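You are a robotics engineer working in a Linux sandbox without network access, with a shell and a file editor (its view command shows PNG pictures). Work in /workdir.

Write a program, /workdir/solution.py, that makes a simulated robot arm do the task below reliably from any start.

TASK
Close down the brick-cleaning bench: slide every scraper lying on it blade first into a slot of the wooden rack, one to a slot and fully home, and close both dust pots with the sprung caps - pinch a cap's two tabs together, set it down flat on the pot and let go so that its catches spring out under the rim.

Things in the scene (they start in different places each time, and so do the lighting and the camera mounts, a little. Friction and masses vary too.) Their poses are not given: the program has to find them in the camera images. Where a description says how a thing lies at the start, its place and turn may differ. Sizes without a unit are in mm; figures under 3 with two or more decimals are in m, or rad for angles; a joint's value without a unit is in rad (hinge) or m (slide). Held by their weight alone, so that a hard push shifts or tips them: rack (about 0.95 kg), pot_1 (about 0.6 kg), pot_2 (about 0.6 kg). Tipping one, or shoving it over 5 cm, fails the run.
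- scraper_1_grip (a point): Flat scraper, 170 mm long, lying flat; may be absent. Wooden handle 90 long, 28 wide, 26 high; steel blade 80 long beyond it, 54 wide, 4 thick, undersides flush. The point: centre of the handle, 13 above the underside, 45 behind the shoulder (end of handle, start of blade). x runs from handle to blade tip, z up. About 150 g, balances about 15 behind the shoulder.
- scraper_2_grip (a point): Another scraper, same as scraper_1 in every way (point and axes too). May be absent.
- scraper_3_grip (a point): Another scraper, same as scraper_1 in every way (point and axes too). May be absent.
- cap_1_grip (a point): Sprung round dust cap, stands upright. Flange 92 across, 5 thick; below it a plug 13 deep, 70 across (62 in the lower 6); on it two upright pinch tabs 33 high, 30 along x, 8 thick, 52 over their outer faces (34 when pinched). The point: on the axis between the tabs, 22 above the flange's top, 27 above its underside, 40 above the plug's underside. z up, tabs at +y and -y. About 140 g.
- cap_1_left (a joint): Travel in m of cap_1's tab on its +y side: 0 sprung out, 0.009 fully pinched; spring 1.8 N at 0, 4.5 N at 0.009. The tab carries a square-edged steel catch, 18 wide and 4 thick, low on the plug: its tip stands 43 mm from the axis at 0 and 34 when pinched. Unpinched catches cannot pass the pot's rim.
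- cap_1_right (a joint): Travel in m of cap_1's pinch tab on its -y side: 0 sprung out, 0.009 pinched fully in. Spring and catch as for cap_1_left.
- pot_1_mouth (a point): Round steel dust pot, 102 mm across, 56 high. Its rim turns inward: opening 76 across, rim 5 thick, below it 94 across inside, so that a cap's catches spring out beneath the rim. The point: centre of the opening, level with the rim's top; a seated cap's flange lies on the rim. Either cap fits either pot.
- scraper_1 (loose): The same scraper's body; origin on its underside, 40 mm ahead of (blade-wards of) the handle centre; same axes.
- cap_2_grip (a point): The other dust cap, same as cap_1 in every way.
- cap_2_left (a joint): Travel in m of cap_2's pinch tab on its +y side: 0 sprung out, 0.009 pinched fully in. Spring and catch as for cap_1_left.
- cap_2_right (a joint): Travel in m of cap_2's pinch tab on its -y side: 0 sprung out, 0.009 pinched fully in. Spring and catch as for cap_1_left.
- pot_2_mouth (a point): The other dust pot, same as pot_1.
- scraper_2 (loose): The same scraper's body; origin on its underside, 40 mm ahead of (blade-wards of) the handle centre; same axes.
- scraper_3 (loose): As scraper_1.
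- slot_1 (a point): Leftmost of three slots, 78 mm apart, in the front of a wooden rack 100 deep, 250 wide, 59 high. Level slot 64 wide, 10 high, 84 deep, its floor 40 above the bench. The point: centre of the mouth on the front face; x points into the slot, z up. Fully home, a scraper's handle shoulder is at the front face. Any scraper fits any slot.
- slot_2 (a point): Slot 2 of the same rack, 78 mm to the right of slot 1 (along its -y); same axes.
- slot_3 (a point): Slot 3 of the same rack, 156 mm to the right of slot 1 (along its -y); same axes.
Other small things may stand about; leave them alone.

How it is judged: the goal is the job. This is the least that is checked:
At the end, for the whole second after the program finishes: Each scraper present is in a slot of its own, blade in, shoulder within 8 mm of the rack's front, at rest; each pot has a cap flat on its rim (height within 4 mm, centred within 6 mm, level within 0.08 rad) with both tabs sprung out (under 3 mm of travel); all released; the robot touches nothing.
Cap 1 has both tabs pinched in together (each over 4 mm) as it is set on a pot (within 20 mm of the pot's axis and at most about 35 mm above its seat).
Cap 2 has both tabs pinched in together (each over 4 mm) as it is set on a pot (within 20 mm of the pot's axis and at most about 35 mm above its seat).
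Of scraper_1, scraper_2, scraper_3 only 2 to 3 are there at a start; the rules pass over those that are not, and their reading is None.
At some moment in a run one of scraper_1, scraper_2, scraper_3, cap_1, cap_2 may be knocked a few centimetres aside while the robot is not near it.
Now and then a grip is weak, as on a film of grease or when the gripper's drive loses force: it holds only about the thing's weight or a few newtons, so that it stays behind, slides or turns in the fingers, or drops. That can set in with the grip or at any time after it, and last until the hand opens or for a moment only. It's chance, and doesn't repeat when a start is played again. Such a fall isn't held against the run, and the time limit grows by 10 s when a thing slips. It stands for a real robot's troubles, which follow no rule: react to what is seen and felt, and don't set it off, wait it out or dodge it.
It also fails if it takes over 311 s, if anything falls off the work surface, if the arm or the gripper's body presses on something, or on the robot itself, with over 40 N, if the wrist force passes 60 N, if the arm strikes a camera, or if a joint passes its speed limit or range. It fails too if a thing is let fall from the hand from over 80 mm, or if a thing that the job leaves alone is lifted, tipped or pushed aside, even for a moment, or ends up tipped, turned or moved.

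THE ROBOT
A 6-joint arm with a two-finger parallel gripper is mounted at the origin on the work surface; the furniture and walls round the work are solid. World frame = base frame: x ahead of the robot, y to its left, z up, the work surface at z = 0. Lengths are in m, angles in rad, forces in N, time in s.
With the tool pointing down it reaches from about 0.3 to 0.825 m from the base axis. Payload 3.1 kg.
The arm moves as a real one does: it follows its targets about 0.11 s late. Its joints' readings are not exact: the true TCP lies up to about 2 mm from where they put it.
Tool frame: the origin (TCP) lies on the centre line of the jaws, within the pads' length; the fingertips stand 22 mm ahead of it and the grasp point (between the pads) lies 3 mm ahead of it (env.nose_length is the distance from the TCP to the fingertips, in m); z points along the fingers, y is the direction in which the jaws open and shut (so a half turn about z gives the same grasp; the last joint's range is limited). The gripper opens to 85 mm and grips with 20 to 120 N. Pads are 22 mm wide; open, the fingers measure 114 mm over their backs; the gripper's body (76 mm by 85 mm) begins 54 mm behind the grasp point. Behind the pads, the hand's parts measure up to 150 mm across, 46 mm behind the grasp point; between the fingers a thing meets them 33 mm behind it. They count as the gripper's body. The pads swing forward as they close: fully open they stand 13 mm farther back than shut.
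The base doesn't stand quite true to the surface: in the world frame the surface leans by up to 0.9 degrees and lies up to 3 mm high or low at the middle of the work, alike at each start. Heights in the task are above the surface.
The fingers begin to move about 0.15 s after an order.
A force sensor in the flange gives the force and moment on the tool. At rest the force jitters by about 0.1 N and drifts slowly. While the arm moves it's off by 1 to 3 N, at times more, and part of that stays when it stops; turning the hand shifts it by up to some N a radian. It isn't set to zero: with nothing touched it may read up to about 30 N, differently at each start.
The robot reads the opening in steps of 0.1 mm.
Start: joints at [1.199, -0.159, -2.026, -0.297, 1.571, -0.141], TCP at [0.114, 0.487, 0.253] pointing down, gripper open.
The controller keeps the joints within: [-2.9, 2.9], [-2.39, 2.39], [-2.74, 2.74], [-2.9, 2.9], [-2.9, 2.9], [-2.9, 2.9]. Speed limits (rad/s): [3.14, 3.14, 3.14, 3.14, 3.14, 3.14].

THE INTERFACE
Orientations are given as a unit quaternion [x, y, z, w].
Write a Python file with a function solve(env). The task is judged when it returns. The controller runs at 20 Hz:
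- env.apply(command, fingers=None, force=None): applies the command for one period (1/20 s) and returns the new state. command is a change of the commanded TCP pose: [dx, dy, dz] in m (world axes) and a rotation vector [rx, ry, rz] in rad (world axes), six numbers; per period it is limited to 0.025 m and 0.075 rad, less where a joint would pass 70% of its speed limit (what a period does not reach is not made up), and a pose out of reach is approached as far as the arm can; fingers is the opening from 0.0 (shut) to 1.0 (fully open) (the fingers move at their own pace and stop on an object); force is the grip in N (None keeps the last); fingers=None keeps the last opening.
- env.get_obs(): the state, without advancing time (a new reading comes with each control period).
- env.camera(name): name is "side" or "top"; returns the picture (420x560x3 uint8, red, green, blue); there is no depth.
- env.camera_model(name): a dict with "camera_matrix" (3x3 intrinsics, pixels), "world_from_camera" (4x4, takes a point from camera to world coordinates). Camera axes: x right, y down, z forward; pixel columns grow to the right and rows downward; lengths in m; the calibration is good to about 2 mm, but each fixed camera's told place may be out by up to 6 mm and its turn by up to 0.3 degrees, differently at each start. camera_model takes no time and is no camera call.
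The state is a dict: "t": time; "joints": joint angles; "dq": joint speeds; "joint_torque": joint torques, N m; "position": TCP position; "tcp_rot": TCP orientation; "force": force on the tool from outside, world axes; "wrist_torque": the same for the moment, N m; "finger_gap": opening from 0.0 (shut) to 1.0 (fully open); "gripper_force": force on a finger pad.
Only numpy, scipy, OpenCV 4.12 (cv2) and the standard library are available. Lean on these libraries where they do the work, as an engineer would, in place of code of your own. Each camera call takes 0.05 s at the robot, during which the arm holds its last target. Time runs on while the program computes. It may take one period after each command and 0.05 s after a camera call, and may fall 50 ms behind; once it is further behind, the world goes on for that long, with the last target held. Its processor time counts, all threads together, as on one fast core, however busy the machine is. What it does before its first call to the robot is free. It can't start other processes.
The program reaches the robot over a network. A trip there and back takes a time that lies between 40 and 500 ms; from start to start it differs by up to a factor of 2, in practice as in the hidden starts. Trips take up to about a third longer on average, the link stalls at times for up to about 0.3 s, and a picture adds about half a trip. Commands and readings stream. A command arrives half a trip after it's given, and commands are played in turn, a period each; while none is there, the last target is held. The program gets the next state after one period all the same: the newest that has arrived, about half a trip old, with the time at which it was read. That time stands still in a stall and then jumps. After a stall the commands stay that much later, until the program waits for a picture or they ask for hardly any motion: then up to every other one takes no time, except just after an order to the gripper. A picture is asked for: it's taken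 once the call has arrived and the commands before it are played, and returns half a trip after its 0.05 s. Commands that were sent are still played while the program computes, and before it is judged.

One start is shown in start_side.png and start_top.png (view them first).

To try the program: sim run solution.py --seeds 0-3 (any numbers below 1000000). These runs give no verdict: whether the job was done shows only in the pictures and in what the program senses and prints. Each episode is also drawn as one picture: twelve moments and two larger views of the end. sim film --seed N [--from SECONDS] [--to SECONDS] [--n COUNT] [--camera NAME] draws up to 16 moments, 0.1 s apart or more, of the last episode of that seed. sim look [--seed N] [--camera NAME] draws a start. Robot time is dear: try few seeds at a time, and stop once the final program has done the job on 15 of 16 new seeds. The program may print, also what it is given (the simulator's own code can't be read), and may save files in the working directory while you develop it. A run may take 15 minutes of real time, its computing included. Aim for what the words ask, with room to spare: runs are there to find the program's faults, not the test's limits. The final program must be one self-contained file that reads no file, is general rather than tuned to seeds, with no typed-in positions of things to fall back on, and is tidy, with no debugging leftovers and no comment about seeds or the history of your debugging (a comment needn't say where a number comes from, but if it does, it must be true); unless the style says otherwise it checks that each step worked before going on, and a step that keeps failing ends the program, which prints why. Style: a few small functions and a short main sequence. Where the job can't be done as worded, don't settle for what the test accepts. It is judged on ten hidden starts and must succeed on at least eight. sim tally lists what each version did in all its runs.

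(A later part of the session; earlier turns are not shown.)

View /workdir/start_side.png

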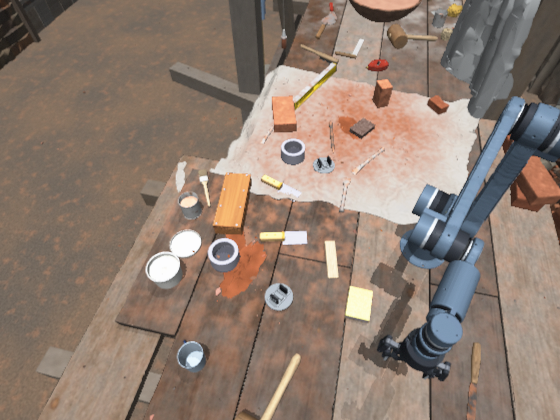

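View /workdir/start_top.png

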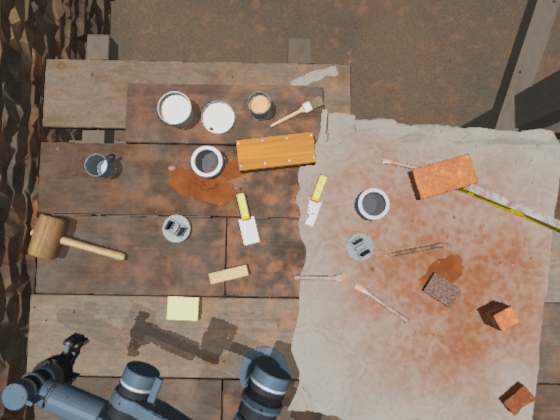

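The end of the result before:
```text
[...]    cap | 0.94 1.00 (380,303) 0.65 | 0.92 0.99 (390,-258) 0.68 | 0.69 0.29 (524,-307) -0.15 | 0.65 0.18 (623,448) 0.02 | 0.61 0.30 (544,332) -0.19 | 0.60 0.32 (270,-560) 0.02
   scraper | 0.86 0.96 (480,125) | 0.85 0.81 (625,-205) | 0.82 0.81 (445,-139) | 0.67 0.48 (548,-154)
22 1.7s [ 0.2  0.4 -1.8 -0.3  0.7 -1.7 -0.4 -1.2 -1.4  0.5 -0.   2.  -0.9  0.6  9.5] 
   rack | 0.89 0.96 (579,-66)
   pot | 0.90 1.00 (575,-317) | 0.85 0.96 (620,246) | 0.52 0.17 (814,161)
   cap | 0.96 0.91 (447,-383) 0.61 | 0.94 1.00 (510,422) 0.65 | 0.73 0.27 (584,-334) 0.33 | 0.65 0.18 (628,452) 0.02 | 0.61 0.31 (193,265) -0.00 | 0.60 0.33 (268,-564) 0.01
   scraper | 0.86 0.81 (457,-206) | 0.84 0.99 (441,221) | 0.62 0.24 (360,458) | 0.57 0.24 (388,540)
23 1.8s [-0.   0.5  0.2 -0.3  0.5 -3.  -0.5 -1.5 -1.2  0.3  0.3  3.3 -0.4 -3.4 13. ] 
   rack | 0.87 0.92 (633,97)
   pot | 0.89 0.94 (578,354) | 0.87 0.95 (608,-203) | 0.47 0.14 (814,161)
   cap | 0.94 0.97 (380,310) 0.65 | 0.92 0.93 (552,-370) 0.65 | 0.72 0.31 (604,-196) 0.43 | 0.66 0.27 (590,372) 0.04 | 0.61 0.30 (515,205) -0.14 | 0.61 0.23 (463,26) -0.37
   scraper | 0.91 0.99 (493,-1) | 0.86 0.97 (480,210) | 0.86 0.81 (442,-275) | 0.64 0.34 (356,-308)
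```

```bash
cd /workdir; cat > e1_tail.py <<'E'

import pickle
def solve(env):
    e=Eyes(env);e.look()
    rack=e.fit(OUTLINE['rack'],e.search('rack',1)[0][1],LYING,learn=True,reaches=(8,5,3,2,1.5))[0]
    for s,p in e.search('pot',2): e.fit(OUTLINE['pot'],p,LYING,learn=True)
    rack=e.fit(OUTLINE['rack'],rack,LYING)[0]
    log=[];cum=np.zeros(3)
    def ap(c,tag,**k):
        nonlocal cum
        cum=cum+c[:3];o=env.apply(list(c),**k);log.append((tag,cum.copy(),o));return o
    def tcp():
        o=env.get_obs();T=np.eye(4);T[:3,:3]=Rotation.from_quat(o['tcp_rot']).as_matrix();T[:3,3]=o['position'];return T
    def go(T,n,tag,**k):
        c=tcp();d=np.r_[T[:3,3]-c[:3,3],Rotation.from_matrix(T[:3,:3]@c[:3,:3].T).as_rotvec()]
        for w in np.diff(.5-.5*np.cos(np.linspace(0,np.pi,n+1))): ap(d*w,tag,**k)
        for _ in range(14): ap(np.zeros(6),tag+'s')
        print(tag,(tcp()[:3,3]-T[:3,3])*1e3,env.get_obs()['joints'],env.get_obs()['force'],env.get_obs()['wrist_torque'])
    D=frame(rx=np.pi)
    top=e.bench()@rack@frame(.05,0,.059+.022)
    go(frame(.4,.3,.2,rz=.7)@D,40,'a',fingers=0.)
    go(top@frame(z=.08)@D,40,'b')
    go(top@frame(z=.01)@D,20,'c')
    f0=env.get_obs()['force']
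    for i in range(80):
        o=ap(np.array([0,0,-.00025,0,0,0]),'t')
        if o['force'][2]-f0[2]>8:break
    for _ in range(20): ap(np.zeros(6),'h')
    for _ in range(20): ap(np.array([0,0,.00025,0,0,0]),'u')
    go(top@frame(z=.08)@D,20,'d')
    for _ in range(25): ap(np.zeros(6),'open',fingers=1.)
    for _ in range(25): ap(np.zeros(6),'close',fingers=0.4)
    e.look()
    print(top[:3,3])
    pickle.dump(log,open('data/log.pkl','wb'))
E
cat vis.py e1_tail.py > e1.py; sim run e1.py --seeds 0; python3 -c "
import pickle,numpy as np
np.set_printoptions(precision=2,suppress=True,linewidth=200)
L=pickle.load(open('data/log.pkl','rb'));p0=L[0][2]['position']
for i,(t,c,o) in enumerate(L):
  if t in('t','h','u','c','cs') or i%4==0 or t in ('open','close') and i%2==0: print(t,'%.2f'%o['t'],(p0+c-o['position'])*1e3,'%.2f'%(o['position'][2]*1e3),o['force'],o['wrist_torque'],'%.3f %.1f'%(o['finger_gap'],o['gripper_force']),'%.3f'%abs(o['dq']).max())
"
```

```text
seed 0: ran (18.04 s, 0.62 s of it while the program computed)
  peaks (forces smoothed over 0.04 s; joint_speed as a share of its limit): {'wrist_N': 12.12, 'joint_speed': 0.18}
  printed:
    a [3.36643627 2.28467758 5.1442693 ] [ 0.50405079 -0.09099677 -2.12170626 -0.4739988   1.56882029 -0.19332148] [ 7.17425915  3.35748231 -9.59395916] [ 0.0157252  -0.26892304 -0.06887883]
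    b [-0.38288905  0.22234819  0.16428879] [ 0.02571133  0.34856626 -1.75257278 -0.51745376  1.57083719  0.22105409] [ 9.40593696 -2.86373833 -9.92124074] [-0.19049793 -0.28710471 -0.08587266]
    c [ 0.01120639  0.27476551 -0.01769762] [ 0.02570804  0.47130915 -1.81507298 -0.70213972  1.57102201  0.22104396] [ 9.77678607 -3.02889444 -9.55008377] [-0.18912486 -0.31056679 -0.10320393]
    d [-1.69057488 -0.18321702  1.63278825] [ 0.02497908  0.34448041 -1.74888477 -0.50284443  1.57124998  0.22024906] [  8.99545291  -3.18122964 -10.03163406] [-0.20912616 -0.29074598 -0.09046279]
    [0.62507307 0.08615845 0.07837276]
seed 0 drawn, picture: /workdir/pics/film_25_0.png
1 run
a 0.98 [ 0.44 -0.28 -0.07] 248.12 [ 3.23  5.57 -9.44] [ 0.14 -0.19 -0.07] 1.000 0.0 0.002
a 1.18 [10.79 -6.94 -2.37] 248.66 [ 3.18  5.42 -9.62] [ 0.17 -0.19 -0.06] 0.983 0.0 0.028
a 1.38 [ 21.99 -17.51  -8.73] 251.09 [  2.66   6.78 -10.39] [ 0.16 -0.17 -0.07] 0.662 0.0 0.231
a 1.58 [ 29.59 -23.29 -10.38] 247.01 [ 3.42  6.74 -9.2 ] [ 0.15 -0.18 -0.07] 0.283 0.0 0.371
a 1.77 [ 39.5  -29.79 -12.16] 241.83 [  3.59   6.91 -10.36] [ 0.14 -0.19 -0.07] 0.001 0.0 0.478
a 1.98 [ 39.36 -29.87 -12.23] 234.40 [ 4.77  5.1  -9.62] [ 0.11 -0.22 -0.07] 0.000 0.0 0.555
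a 2.17 [ 40.91 -30.96 -14.97] 229.82 [ 4.37  5.24 -9.07] [ 0.09 -0.23 -0.07] 0.000 0.0 0.520
a 2.38 [ 35.16 -27.15 -14.39] 222.82 [ 5.61  4.35 -9.85] [ 0.07 -0.25 -0.08] 0.000 0.0 0.500
a 2.57 [ 31.59 -21.53  -8.89] 212.43 [ 6.82  3.8  -9.58] [ 0.04 -0.27 -0.08] 0.000 0.0 0.403
a 2.77 [ 17.12 -11.7   -6.48] 207.14 [  7.39   4.23 -10.73] [ 0.04 -0.26 -0.08] 0.000 0.0 0.293
as 2.98 [ 0.72 -2.18 -5.43] 205.43 [ 7.48  3.57 -9.5 ] [ 0.03 -0.29 -0.08] 0.000 0.0 0.098
as 3.18 [-3.23 -1.55 -4.94] 204.94 [ 7.48  3.27 -9.96] [ 0.02 -0.28 -0.08] 0.000 0.0 0.011
as 3.38 [-3.37 -2.06 -5.1 ] 205.10 [ 7.22  3.11 -9.59] [ 0.01 -0.27 -0.08] 0.000 0.0 0.005
as 3.57 [-3.37 -2.26 -5.15] 205.15 [ 7.18  3.3  -9.41] [ 0.03 -0.26 -0.07] 0.000 0.0 0.002
b 3.77 [-0.29 -5.34 -5.8 ] 205.15 [ 7.16  3.18 -9.57] [ 0.01 -0.27 -0.08] 0.000 0.0 0.011
b 3.98 [ 12.05 -18.33  -7.96] 204.52 [ 6.97  3.25 -9.38] [ 0.02 -0.25 -0.06] 0.000 0.0 0.053
b 4.17 [ 22.19 -29.09  -9.94] 201.74 [ 7.03  3.24 -9.34] [ 0.04 -0.25 -0.09] 0.000 0.0 0.260
b 4.38 [ 26.45 -32.49 -11.17] 196.73 [ 6.49  3.29 -9.7 ] [-0.   -0.26 -0.08] 0.000 0.0 0.345
b 4.58 [ 31.63 -37.51 -12.28] 190.72 [  8.26   2.3  -10.18] [-0.04 -0.29 -0.07] 0.000 0.0 0.383
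b 4.78 [ 31.1  -37.04 -12.13] 183.28 [ 8.11  0.43 -9.85] [-0.07 -0.28 -0.07] 0.000 0.0 0.382
b 4.97 [ 30.07 -36.02 -11.82] 176.21 [ 9.16 -0.83 -9.89] [-0.12 -0.3  -0.08] 0.000 0.0 0.374
b 5.17 [ 24.36 -30.37 -10.49] 169.32 [  8.68  -2.71 -10.12] [-0.15 -0.29 -0.08] 0.000 0.0 0.354
b 5.38 [ 14.78 -20.52  -9.52] 164.52 [ 9.29 -1.57 -9.46] [-0.17 -0.3  -0.09] 0.000 0.0 0.298
b 5.57 [ 5.13 -6.79 -7.3 ] 160.60 [ 9.01 -3.42 -9.36] [-0.21 -0.29 -0.08] 0.000 0.0 0.196
bs 5.78 [-2.56 -1.75 -5.44] 158.66 [ 9.41 -3.27 -9.53] [-0.2  -0.29 -0.09] 0.000 0.0 0.040
bs 5.97 [-3.08 -2.24 -5.39] 158.61 [ 9.32 -3.09 -9.37] [-0.19 -0.28 -0.09] 0.000 0.0 0.011
bs 6.18 [-3.01 -2.41 -5.32] 158.54 [ 9.21 -2.81 -9.75] [-0.19 -0.28 -0.08] 0.000 0.0 0.003
c 6.38 [-2.98 -2.54 -5.74] 158.53 [ 9.34 -2.69 -9.94] [-0.19 -0.28 -0.09] 0.000 0.0 0.001
c 6.42 [-2.99 -2.52 -7.01] 158.51 [  9.27  -2.92 -10.09] [-0.2  -0.28 -0.09] 0.000 0.0 0.001
c 6.48 [-3.01 -2.58 -9.13] 158.52 [ 9.27 -2.66 -9.8 ] [-0.18 -0.28 -0.09] 0.000 0.0 0.001
c 6.53 [ -3.08  -2.59 -11.96] 158.48 [ 9.28 -2.91 -9.65] [-0.18 -0.29 -0.09] 0.000 0.0 0.013
c 6.58 [ -2.98  -2.58 -14.79] 157.73 [ 9.02 -2.86 -9.58] [-0.19 -0.28 -0.09] 0.000 0.0 0.035
c 6.62 [ -2.95  -2.61 -17.72] 156.48 [ 8.53 -2.86 -9.45] [-0.19 -0.25 -0.09] 0.000 0.0 0.071
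c 6.67 [ -3.94  -2.64 -21.42] 155.48 [ 8.95 -2.69 -9.38] [-0.18 -0.26 -0.08] 0.000 0.0 0.150
c 6.73 [ -5.4   -2.67 -25.15] 154.13 [ 9.49 -3.17 -8.27] [-0.2 -0.3 -0.1] 0.000 0.0 0.202
c 6.78 [ -5.47  -2.73 -27.58] 151.21 [ 9.12 -3.14 -8.69] [-0.18 -0.28 -0.09] 0.000 0.0 0.206
c 6.83 [ -4.89  -2.7  -27.95] 146.09 [ 9.93 -3.14 -9.23] [-0.19 -0.28 -0.11] 0.000 0.0 0.232
c 6.88 [ -4.39  -2.73 -28.02] 140.67 [ 9.4  -2.91 -8.75] [-0.19 -0.27 -0.09] 0.000 0.0 0.265
c 6.93 [ -4.07  -2.73 -27.02] 134.32 [ 9.37 -2.86 -8.66] [-0.19 -0.27 -0.09] 0.000 0.0 0.281
c 6.98 [ -3.82  -2.74 -26.47] 128.69 [ 9.19 -2.9  -9.17] [-0.19 -0.28 -0.08] 0.000 0.0 0.288
c 7.03 [ -3.65  -2.78 -26.42] 123.94 [ 9.49 -3.59 -9.73] [-0.21 -0.28 -0.09] 0.000 0.0 0.289
c 7.08 [ -3.47  -2.74 -24.97] 118.31 [ 9.32 -2.89 -8.88] [-0.19 -0.29 -0.1 ] 0.000 0.0 0.284
c 7.12 [ -3.3   -2.78 -23.1 ] 112.86 [ 8.94 -2.7  -8.55] [-0.17 -0.28 -0.09] 0.000 0.0 0.274
c 7.17 [ -3.18  -2.77 -20.83] 107.71 [ 9.12 -2.49 -9.31] [-0.19 -0.29 -0.09] 0.000 0.0 0.255
c 7.22 [ -3.1   -2.77 -18.98] 103.76 [ 9.22 -2.44 -9.77] [-0.19 -0.3  -0.1 ] 0.000 0.0 0.235
c 7.28 [ -2.99  -2.8  -15.33] 98.82 [  9.62  -3.14 -10.06] [-0.19 -0.3  -0.1 ] 0.000 0.0 0.200
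c 7.32 [ -2.93  -2.78 -12.74] 95.80 [ 9.57 -3.28 -9.67] [-0.21 -0.29 -0.09] 0.000 0.0 0.175
cs 7.38 [-2.87 -2.79 -9.35] 92.41 [ 9.82 -3.02 -9.63] [-0.19 -0.29 -0.09] 0.000 0.0 0.129
cs 7.43 [-2.84 -2.76 -6.99] 90.05 [ 9.48 -3.19 -9.79] [-0.21 -0.3  -0.1 ] 0.000 0.0 0.081
cs 7.48 [-2.83 -2.79 -5.85] 88.91 [ 9.81 -3.1  -9.94] [-0.21 -0.29 -0.09] 0.000 0.0 0.045
cs 7.53 [-2.91 -2.78 -5.46] 88.52 [ 9.79 -2.92 -9.62] [-0.19 -0.3  -0.1 ] 0.000 0.0 0.023
cs 7.58 [-3.02 -2.79 -5.44] 88.50 [ 9.83 -2.87 -9.51] [-0.2 -0.3 -0.1] 0.000 0.0 0.013
cs 7.62 [-3.11 -2.8  -5.51] 88.57 [ 9.74 -2.84 -9.79] [-0.19 -0.3  -0.1 ] 0.000 0.0 0.004
cs 7.68 [-3.11 -2.79 -5.49] 88.56 [ 9.71 -2.96 -9.42] [-0.19 -0.31 -0.1 ] 0.000 0.0 0.001
cs 7.72 [-3.09 -2.77 -5.48] 88.54 [ 9.65 -2.98 -9.52] [-0.19 -0.3  -0.09] 0.000 0.0 0.002
cs 7.78 [-3.06 -2.79 -5.43] 88.49 [ 9.98 -2.73 -9.91] [-0.18 -0.31 -0.1 ] 0.000 0.0 0.001
cs 7.83 [-3.04 -2.78 -5.39] 88.45 [ 9.75 -2.86 -9.34] [-0.19 -0.31 -0.09] 0.000 0.0 0.001
cs 7.87 [-3.02 -2.79 -5.37] 88.43 [ 9.91 -2.88 -9.51] [-0.2  -0.3  -0.09] 0.000 0.0 0.002
cs 7.92 [-3.   -2.8  -5.33] 88.40 [ 9.93 -2.76 -9.41] [-0.19 -0.31 -0.09] 0.000 0.0 0.001
cs 7.97 [-2.99 -2.77 -5.31] 88.37 [ 9.75 -2.94 -9.62] [-0.19 -0.31 -0.09] 0.000 0.0 0.001
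cs 8.03 [-2.99 -2.79 -5.29] 88.35 [ 9.78 -3.03 -9.55] [-0.19 -0.31 -0.1 ] 0.000 0.0 0.002
t 8.08 [-2.98 -2.79 -5.52] 88.34 [10.14 -2.83 -9.57] [-0.19 -0.31 -0.09] 0.000 0.0 0.002
t 8.12 [-2.99 -2.8  -5.77] 88.33 [ 9.89 -2.77 -9.52] [-0.19 -0.31 -0.1 ] 0.000 0.0 0.001
t 8.18 [-2.97 -2.8  -5.99] 88.31 [10.02 -2.95 -9.41] [-0.19 -0.31 -0.09] 0.000 0.0 0.002
t 8.22 [-2.95 -2.8  -6.14] 88.20 [ 9.91 -2.93 -9.14] [-0.18 -0.3  -0.1 ] 0.000 0.0 0.005
t 8.28 [-2.83 -2.78 -6.09] 87.91 [ 9.88 -2.8  -9.56] [-0.19 -0.3  -0.1 ] 0.000 0.0 0.008
t 8.32 [-2.9  -2.78 -6.18] 87.74 [ 9.71 -2.77 -9.22] [-0.19 -0.3  -0.09] 0.000 0.0 0.019
t 8.38 [-2.95 -2.79 -6.22] 87.53 [ 9.72 -3.09 -9.59] [-0.19 -0.3  -0.1 ] 0.000 0.0 0.014
t 8.43 [-2.96 -2.79 -6.24] 87.30 [ 9.59 -3.1  -9.26] [-0.19 -0.29 -0.09] 0.000 0.0 0.011
t 8.48 [-2.93 -2.81 -6.13] 86.94 [ 9.64 -3.09 -9.11] [-0.19 -0.29 -0.1 ] 0.000 0.0 0.013
t 8.52 [-2.93 -2.78 -6.22] 86.78 [ 9.45 -2.98 -9.39] [-0.19 -0.29 -0.09] 0.000 0.0 0.013
t 8.57 [-2.93 -2.79 -6.22] 86.53 [ 9.72 -2.86 -9.24] [-0.19 -0.29 -0.1 ] 0.000 0.0 0.013
t 8.62 [-2.92 -2.78 -6.19] 86.25 [ 9.6  -3.32 -9.45] [-0.19 -0.3  -0.1 ] 0.000 0.0 0.013
t 8.68 [-2.94 -2.78 -6.19] 86.01 [ 9.43 -3.29 -9.46] [-0.2 -0.3 -0.1] 0.000 0.0 0.012
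t 8.72 [-2.9  -3.01 -6.2 ] 85.76 [ 9.73 -3.02 -9.2 ] [-0.2  -0.29 -0.09] 0.000 0.0 0.013
t 8.78 [-2.87 -3.24 -6.19] 85.51 [10.08 -3.01 -9.48] [-0.19 -0.3  -0.09] 0.000 0.0 0.015
t 8.82 [-2.87 -3.26 -6.25] 85.32 [ 9.29 -2.84 -9.69] [-0.2  -0.3  -0.09] 0.000 0.0 0.013
t 8.88 [-2.85 -3.26 -6.13] 84.94 [ 9.41 -2.92 -9.53] [-0.18 -0.29 -0.09] 0.000 0.0 0.013
t 8.92 [-2.86 -3.27 -6.24] 84.80 [ 9.33 -3.05 -9.26] [-0.19 -0.29 -0.09] 0.000 0.0 0.012
t 8.97 [-2.88 -3.26 -6.26] 84.57 [ 9.18 -3.32 -9.11] [-0.19 -0.29 -0.09] 0.000 0.0 0.013
t 9.03 [-2.86 -3.27 -6.21] 84.27 [ 9.24 -3.28 -9.16] [-0.21 -0.28 -0.09] 0.000 0.0 0.013
t 9.07 [-2.87 -3.27 -6.21] 84.02 [ 9.19 -3.4  -9.2 ] [-0.21 -0.28 -0.09] 0.000 0.0 0.013
t 9.12 [-2.86 -3.27 -6.19] 83.76 [ 9.16 -3.1  -9.03] [-0.2  -0.28 -0.09] 0.000 0.0 0.013
t 9.18 [-2.86 -3.27 -6.19] 83.51 [ 9.16 -3.24 -9.09] [-0.19 -0.28 -0.09] 0.000 0.0 0.013
t 9.22 [-2.87 -3.27 -6.21] 83.27 [ 9.05 -3.47 -9.35] [-0.2  -0.28 -0.1 ] 0.000 0.0 0.012
t 9.28 [-2.85 -3.27 -6.13] 82.95 [ 9.27 -3.2  -8.96] [-0.2  -0.28 -0.1 ] 0.000 0.0 0.014
t 9.32 [-2.86 -3.25 -6.18] 82.74 [ 9.27 -3.05 -9.06] [-0.2  -0.28 -0.09] 0.000 0.0 0.011
t 9.38 [-2.86 -3.28 -6.19] 82.51 [ 9.56 -3.   -9.08] [-0.19 -0.29 -0.1 ] 0.000 0.0 0.014
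t 9.43 [-2.86 -3.26 -6.15] 82.21 [ 9.34 -3.27 -9.17] [-0.19 -0.28 -0.09] 0.000 0.0 0.013
t 9.45 [-2.86 -3.27 -6.32] 82.13 [ 9.27 -3.13 -9.3 ] [-0.2  -0.28 -0.09] 0.000 0.0 0.013
t 9.53 [-2.86 -3.26 -6.19] 81.76 [ 9.54 -3.21 -9.49] [-0.2  -0.29 -0.09] 0.000 0.0 0.013
t 9.57 [-2.87 -3.27 -6.25] 81.56 [ 9.4  -3.26 -9.18] [-0.2  -0.28 -0.1 ] 0.000 0.0 0.010
t 9.62 [-2.84 -3.27 -6.28] 81.34 [ 9.4  -3.33 -9.31] [-0.2  -0.28 -0.09] 0.000 0.0 0.009
t 9.68 [-2.88 -3.26 -6.37] 81.18 [ 9.08 -3.67 -9.1 ] [-0.21 -0.28 -0.08] 0.000 0.0 0.012
t 9.72 [-2.93 -3.28 -6.58] 81.14 [ 7.97 -3.58 -8.19] [-0.25 -0.07 -0.1 ] 0.000 0.6 0.015
t 9.78 [-2.99 -3.27 -6.76] 81.07 [ 5.9  -3.81 -5.56] [-0.28  0.38 -0.11] 0.000 1.8 0.010
t 9.83 [-3.14 -3.29 -7.  ] 81.06 [ 6.16 -3.7  -4.44] [-0.24  0.32 -0.11] 0.000 2.3 0.016
t 9.88 [-3.31 -3.3  -7.27] 81.08 [ 6.12 -3.86 -4.13] [-0.26  0.33 -0.11] 0.000 2.6 0.016
t 9.93 [-3.43 -3.28 -7.48] 81.04 [ 6.18 -3.69 -2.92] [-0.26  0.38 -0.1 ] 0.000 3.1 0.017
t 9.98 [-3.62 -3.29 -7.74] 81.05 [ 5.54 -3.7  -2.1 ] [-0.27  0.43 -0.11] 0.000 3.5 0.016
t 10.03 [-3.74 -3.31 -7.98] 81.04 [ 5.3  -3.65 -1.96] [-0.27  0.45 -0.11] 0.000 3.8 0.015
t 10.07 [-3.88 -3.31 -8.21] 81.02 [ 5.01 -3.63 -0.64] [-0.26  0.49 -0.11] 0.000 4.1 0.016
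h 10.12 [-4.04 -3.31 -8.22] 81.04 [ 5.25 -3.26 -0.27] [-0.26  0.51 -0.09] 0.000 4.5 0.015
h 10.18 [-4.21 -3.31 -8.21] 81.02 [ 5.14 -3.5   0.48] [-0.26  0.55 -0.1 ] 0.000 4.9 0.015
h 10.22 [-4.34 -3.32 -8.22] 81.03 [ 4.75 -3.41  1.28] [-0.28  0.58 -0.1 ] 0.000 5.1 0.017
h 10.28 [-4.47 -3.32 -8.18] 81.00 [ 4.87 -3.89  1.82] [-0.27  0.6  -0.11] 0.000 5.4 0.012
h 10.32 [-4.55 -3.33 -8.19] 81.00 [ 4.71 -3.54  2.18] [-0.26  0.62 -0.1 ] 0.000 5.5 0.004
h 10.38 [-4.59 -3.33 -8.21] 81.02 [ 4.89 -3.66  2.2 ] [-0.28  0.62 -0.11] 0.000 5.6 0.002
h 10.43 [-4.58 -3.33 -8.18] 81.00 [ 5.   -3.74  2.07] [-0.27  0.63 -0.1 ] 0.000 5.6 0.002
h 10.47 [-4.58 -3.34 -8.19] 81.00 [ 4.73 -3.88  2.14] [-0.28  0.64 -0.11] 0.000 5.6 0.001
h 10.53 [-4.59 -3.32 -8.18] 80.99 [ 4.67 -3.68  1.96] [-0.27  0.63 -0.1 ] 0.000 5.6 0.002
h 10.57 [-4.6  -3.32 -8.2 ] 81.01 [ 4.54 -3.83  1.97] [-0.26  0.64 -0.1 ] 0.000 5.6 0.001
h 10.62 [-4.58 -3.34 -8.18] 80.99 [ 4.55 -3.61  2.14] [-0.27  0.64 -0.1 ] 0.000 5.6 0.002
h 10.68 [-4.59 -3.33 -8.2 ] 81.01 [ 4.82 -3.5   2.02] [-0.27  0.63 -0.1 ] 0.000 5.6 0.002
h 10.73 [-4.59 -3.32 -8.2 ] 81.01 [ 4.6  -3.68  1.68] [-0.27  0.64 -0.1 ] 0.000 5.6 0.001
h 10.78 [-4.59 -3.32 -8.19] 81.01 [ 4.65 -3.84  2.08] [-0.27  0.64 -0.1 ] 0.000 5.6 0.001
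h 10.82 [-4.58 -3.31 -8.18] 80.99 [ 4.63 -3.57  1.92] [-0.26  0.63 -0.1 ] 0.000 5.6 0.001
h 10.88 [-4.59 -3.33 -8.19] 81.00 [ 4.64 -3.58  2.29] [-0.27  0.64 -0.11] 0.000 5.6 0.001
h 10.93 [-4.58 -3.33 -8.19] 81.00 [ 4.6  -3.57  1.88] [-0.27  0.63 -0.09] 0.000 5.6 0.001
h 10.98 [-4.59 -3.32 -8.19] 81.01 [ 4.88 -3.59  2.06] [-0.27  0.63 -0.1 ] 0.000 5.6 0.001
h 11.02 [-4.59 -3.32 -8.19] 81.01 [ 4.73 -3.68  1.93] [-0.27  0.64 -0.09] 0.000 5.6 0.002
h 11.07 [-4.58 -3.33 -8.18] 81.00 [ 4.49 -3.55  1.93] [-0.27  0.64 -0.09] 0.000 5.6 0.001
u 11.12 [-4.59 -3.33 -7.95] 81.01 [ 4.76 -3.72  1.98] [-0.26  0.64 -0.1 ] 0.000 5.6 0.001
u 11.18 [-4.59 -3.33 -7.69] 81.00 [ 4.51 -3.78  1.88] [-0.27  0.63 -0.1 ] 0.000 5.6 0.001
u 11.22 [-4.6  -3.33 -7.45] 81.01 [ 4.86 -3.7   2.15] [-0.27  0.64 -0.1 ] 0.000 5.6 0.001
u 11.28 [-4.58 -3.33 -7.18] 80.99 [ 4.79 -3.79  1.9 ] [-0.27  0.63 -0.1 ] 0.000 5.6 0.001
u 11.32 [-4.58 -3.33 -6.93] 80.99 [ 4.55 -3.55  2.  ] [-0.27  0.64 -0.09] 0.000 5.6 0.001
u 11.38 [-4.6  -3.33 -6.71] 81.02 [ 4.49 -3.73  1.98] [-0.27  0.63 -0.1 ] 0.000 5.6 0.001
u 11.43 [-4.59 -3.34 -6.45] 81.02 [ 4.71 -3.3   2.12] [-0.27  0.63 -0.1 ] 0.000 5.6 0.001
u 11.47 [-4.59 -3.31 -6.19] 81.00 [ 4.71 -3.66  1.88] [-0.28  0.63 -0.1 ] 0.000 5.6 0.001
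u 11.52 [-4.59 -3.31 -5.95] 81.01 [ 4.66 -3.6   2.13] [-0.27  0.64 -0.1 ] 0.000 5.6 0.001
u 11.57 [-4.59 -3.33 -5.7 ] 81.02 [ 4.59 -3.71  2.08] [-0.27  0.63 -0.1 ] 0.000 5.6 0.001
u 11.63 [-4.59 -3.33 -5.44] 81.00 [ 4.5  -3.77  2.24] [-0.26  0.64 -0.1 ] 0.000 5.6 0.001
u 11.67 [-4.6  -3.33 -5.2 ] 81.01 [ 4.51 -3.85  2.09] [-0.27  0.64 -0.1 ] 0.000 5.6 0.001
u 11.72 [-4.59 -3.31 -4.93] 81.00 [ 4.58 -3.64  2.08] [-0.27  0.63 -0.1 ] 0.000 5.6 0.001
u 11.78 [-4.59 -3.33 -4.69] 81.00 [ 4.87 -3.57  2.11] [-0.26  0.63 -0.1 ] 0.000 5.6 0.002
u 11.82 [-4.59 -3.32 -4.44] 81.00 [ 4.85 -3.77  1.75] [-0.27  0.63 -0.1 ] 0.000 5.6 0.001
u 11.88 [-4.57 -3.33 -4.2 ] 81.01 [ 7.43 -3.71  1.26] [-0.26  0.09 -0.1 ] 0.000 5.2 0.007
u 11.93 [-4.56 -3.32 -3.94] 81.00 [ 8.42 -3.71  1.58] [-0.27 -0.14 -0.09] 0.000 5.3 0.006
u 11.97 [-4.56 -3.31 -3.69] 81.01 [ 9.73 -3.47  1.17] [-0.26 -0.35 -0.1 ] 0.000 5.2 0.005
u 12.03 [-4.54 -3.31 -3.44] 81.00 [11.18 -3.7   0.74] [-0.25 -0.64 -0.1 ] 0.000 5.1 0.005
u 12.07 [-4.51 -3.32 -3.21] 81.02 [13.78 -3.08 -1.09] [-0.2  -1.12 -0.1 ] 0.000 4.1 0.008
d 12.18 [-4.23 -3.33 -1.33] 81.03 [13.32 -3.09 -1.86] [-0.19 -1.04 -0.09] 0.000 3.8 0.015
d 12.38 [-2.26 -3.43 12.6 ] 81.15 [11.04 -2.68 -8.05] [-0.18 -0.62 -0.09] -0.000 0.8 0.170
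d 12.57 [-0.09 -3.61 22.29] 94.20 [  9.39  -2.2  -10.29] [-0.19 -0.29 -0.1 ] 0.000 0.0 0.270
d 12.78 [-2.04 -3.92 17.71] 121.50 [ 9.12 -2.66 -9.78] [-0.19 -0.3  -0.1 ] 0.000 0.0 0.328
d 12.97 [-2.17 -4.01 10.1 ] 143.16 [ 9.99 -3.54 -9.6 ] [-0.21 -0.3  -0.1 ] 0.000 0.0 0.268
ds 13.18 [-2.66 -4.07 -2.67] 157.82 [ 9.17 -2.84 -9.48] [-0.19 -0.28 -0.1 ] 0.000 0.0 0.099
ds 13.37 [-2.46 -4.07 -4.53] 159.68 [  8.9   -3.27 -10.08] [-0.21 -0.27 -0.1 ] 0.000 0.0 0.008
ds 13.57 [-2.7  -3.42 -4.74] 159.89 [  9.01  -3.23 -10.18] [-0.2  -0.28 -0.1 ] 0.000 0.0 0.004
ds 13.78 [-2.82 -3.13 -4.84] 160.00 [  9.    -3.18 -10.03] [-0.21 -0.29 -0.09] 0.000 0.0 0.002
open 13.88 [-2.84 -3.14 -4.9 ] 160.05 [ 9.09 -3.06 -9.97] [-0.2  -0.3  -0.09] 0.000 0.0 0.004
open 13.98 [-2.9  -3.13 -5.36] 160.51 [ 8.84 -3.11 -9.68] [-0.21 -0.27 -0.09] 0.000 0.0 0.001
open 14.07 [-2.89 -3.11 -5.36] 160.51 [ 8.76 -3.03 -9.99] [-0.2  -0.27 -0.09] 0.070 0.0 0.002
open 14.17 [-2.9  -3.11 -5.41] 160.56 [ 8.76 -2.9  -9.87] [-0.2  -0.27 -0.09] 0.244 0.0 0.001
open 14.28 [-2.9  -2.97 -5.4 ] 160.55 [ 8.79 -3.09 -9.8 ] [-0.2  -0.27 -0.09] 0.433 0.0 0.002
open 14.38 [-2.9  -2.96 -5.4 ] 160.55 [ 8.68 -3.02 -9.7 ] [-0.2  -0.27 -0.09] 0.608 0.0 0.002
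open 14.47 [-2.9  -2.99 -5.41] 160.57 [ 8.82 -3.09 -9.86] [-0.19 -0.27 -0.09] 0.778 0.0 0.001
open 14.57 [-2.9  -2.98 -5.41] 160.57 [ 8.82 -3.08 -9.74] [-0.21 -0.27 -0.08] 0.938 0.0 0.002
open 14.67 [-2.91 -2.96 -5.42] 160.58 [ 8.77 -3.23 -9.74] [-0.2  -0.27 -0.09] 1.000 0.0 0.002
open 14.78 [-2.91 -2.98 -5.41] 160.57 [  8.94  -3.12 -10.02] [-0.2  -0.27 -0.08] 1.000 0.0 0.001
open 14.87 [-2.91 -2.96 -5.41] 160.56 [  8.67  -2.97 -10.09] [-0.21 -0.27 -0.09] 1.000 0.0 0.001
open 14.97 [-2.9  -2.97 -5.4 ] 160.55 [ 8.77 -3.19 -9.86] [-0.2  -0.27 -0.09] 1.000 0.0 0.001
close 15.07 [-2.9  -2.98 -5.41] 160.56 [ 8.83 -3.13 -9.86] [-0.21 -0.28 -0.09] 1.000 0.0 0.001
close 15.18 [-2.9  -2.98 -5.42] 160.57 [ 8.8  -3.07 -9.7 ] [-0.2  -0.27 -0.09] 1.000 0.0 0.001
close 15.28 [-2.9  -2.97 -5.4 ] 160.55 [ 8.93 -3.28 -9.89] [-0.2  -0.28 -0.09] 1.000 0.0 0.001
close 15.38 [-2.9  -2.97 -5.38] 160.54 [  8.63  -3.32 -10.11] [-0.2  -0.27 -0.09] 0.844 0.0 0.002
close 15.48 [-2.89 -2.98 -5.38] 160.53 [ 8.52 -3.13 -9.87] [-0.21 -0.27 -0.08] 0.677 0.0 0.002
close 15.57 [-2.91 -2.98 -5.41] 160.57 [ 8.78 -3.4  -9.58] [-0.21 -0.27 -0.08] 0.514 0.0 0.002
close 15.67 [-2.89 -2.98 -5.37] 160.53 [  8.94  -3.28 -10.11] [-0.2  -0.27 -0.09] 0.401 0.0 0.001
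close 15.78 [-2.89 -2.98 -5.37] 160.53 [  8.89  -3.17 -10.22] [-0.2  -0.28 -0.09] 0.399 0.0 0.001
close 15.88 [-2.89 -2.97 -5.37] 160.52 [  9.1   -3.25 -10.07] [-0.2  -0.27 -0.09] 0.399 0.0 0.002
close 15.97 [-2.91 -2.99 -5.41] 160.57 [ 8.78 -2.84 -9.86] [-0.2  -0.28 -0.09] 0.399 0.0 0.002
close 16.07 [-2.91 -2.98 -5.42] 160.57 [ 8.85 -3.09 -9.74] [-0.21 -0.27 -0.09] 0.399 0.0 0.001
close 16.17 [-2.9  -2.98 -5.39] 160.54 [ 9.01 -3.1  -9.89] [-0.2  -0.28 -0.09] 0.399 0.0 0.001
close 16.27 [-2.9  -2.98 -5.39] 160.54 [ 8.95 -3.37 -9.77] [-0.2  -0.28 -0.09] 0.399 0.0 0.001
```

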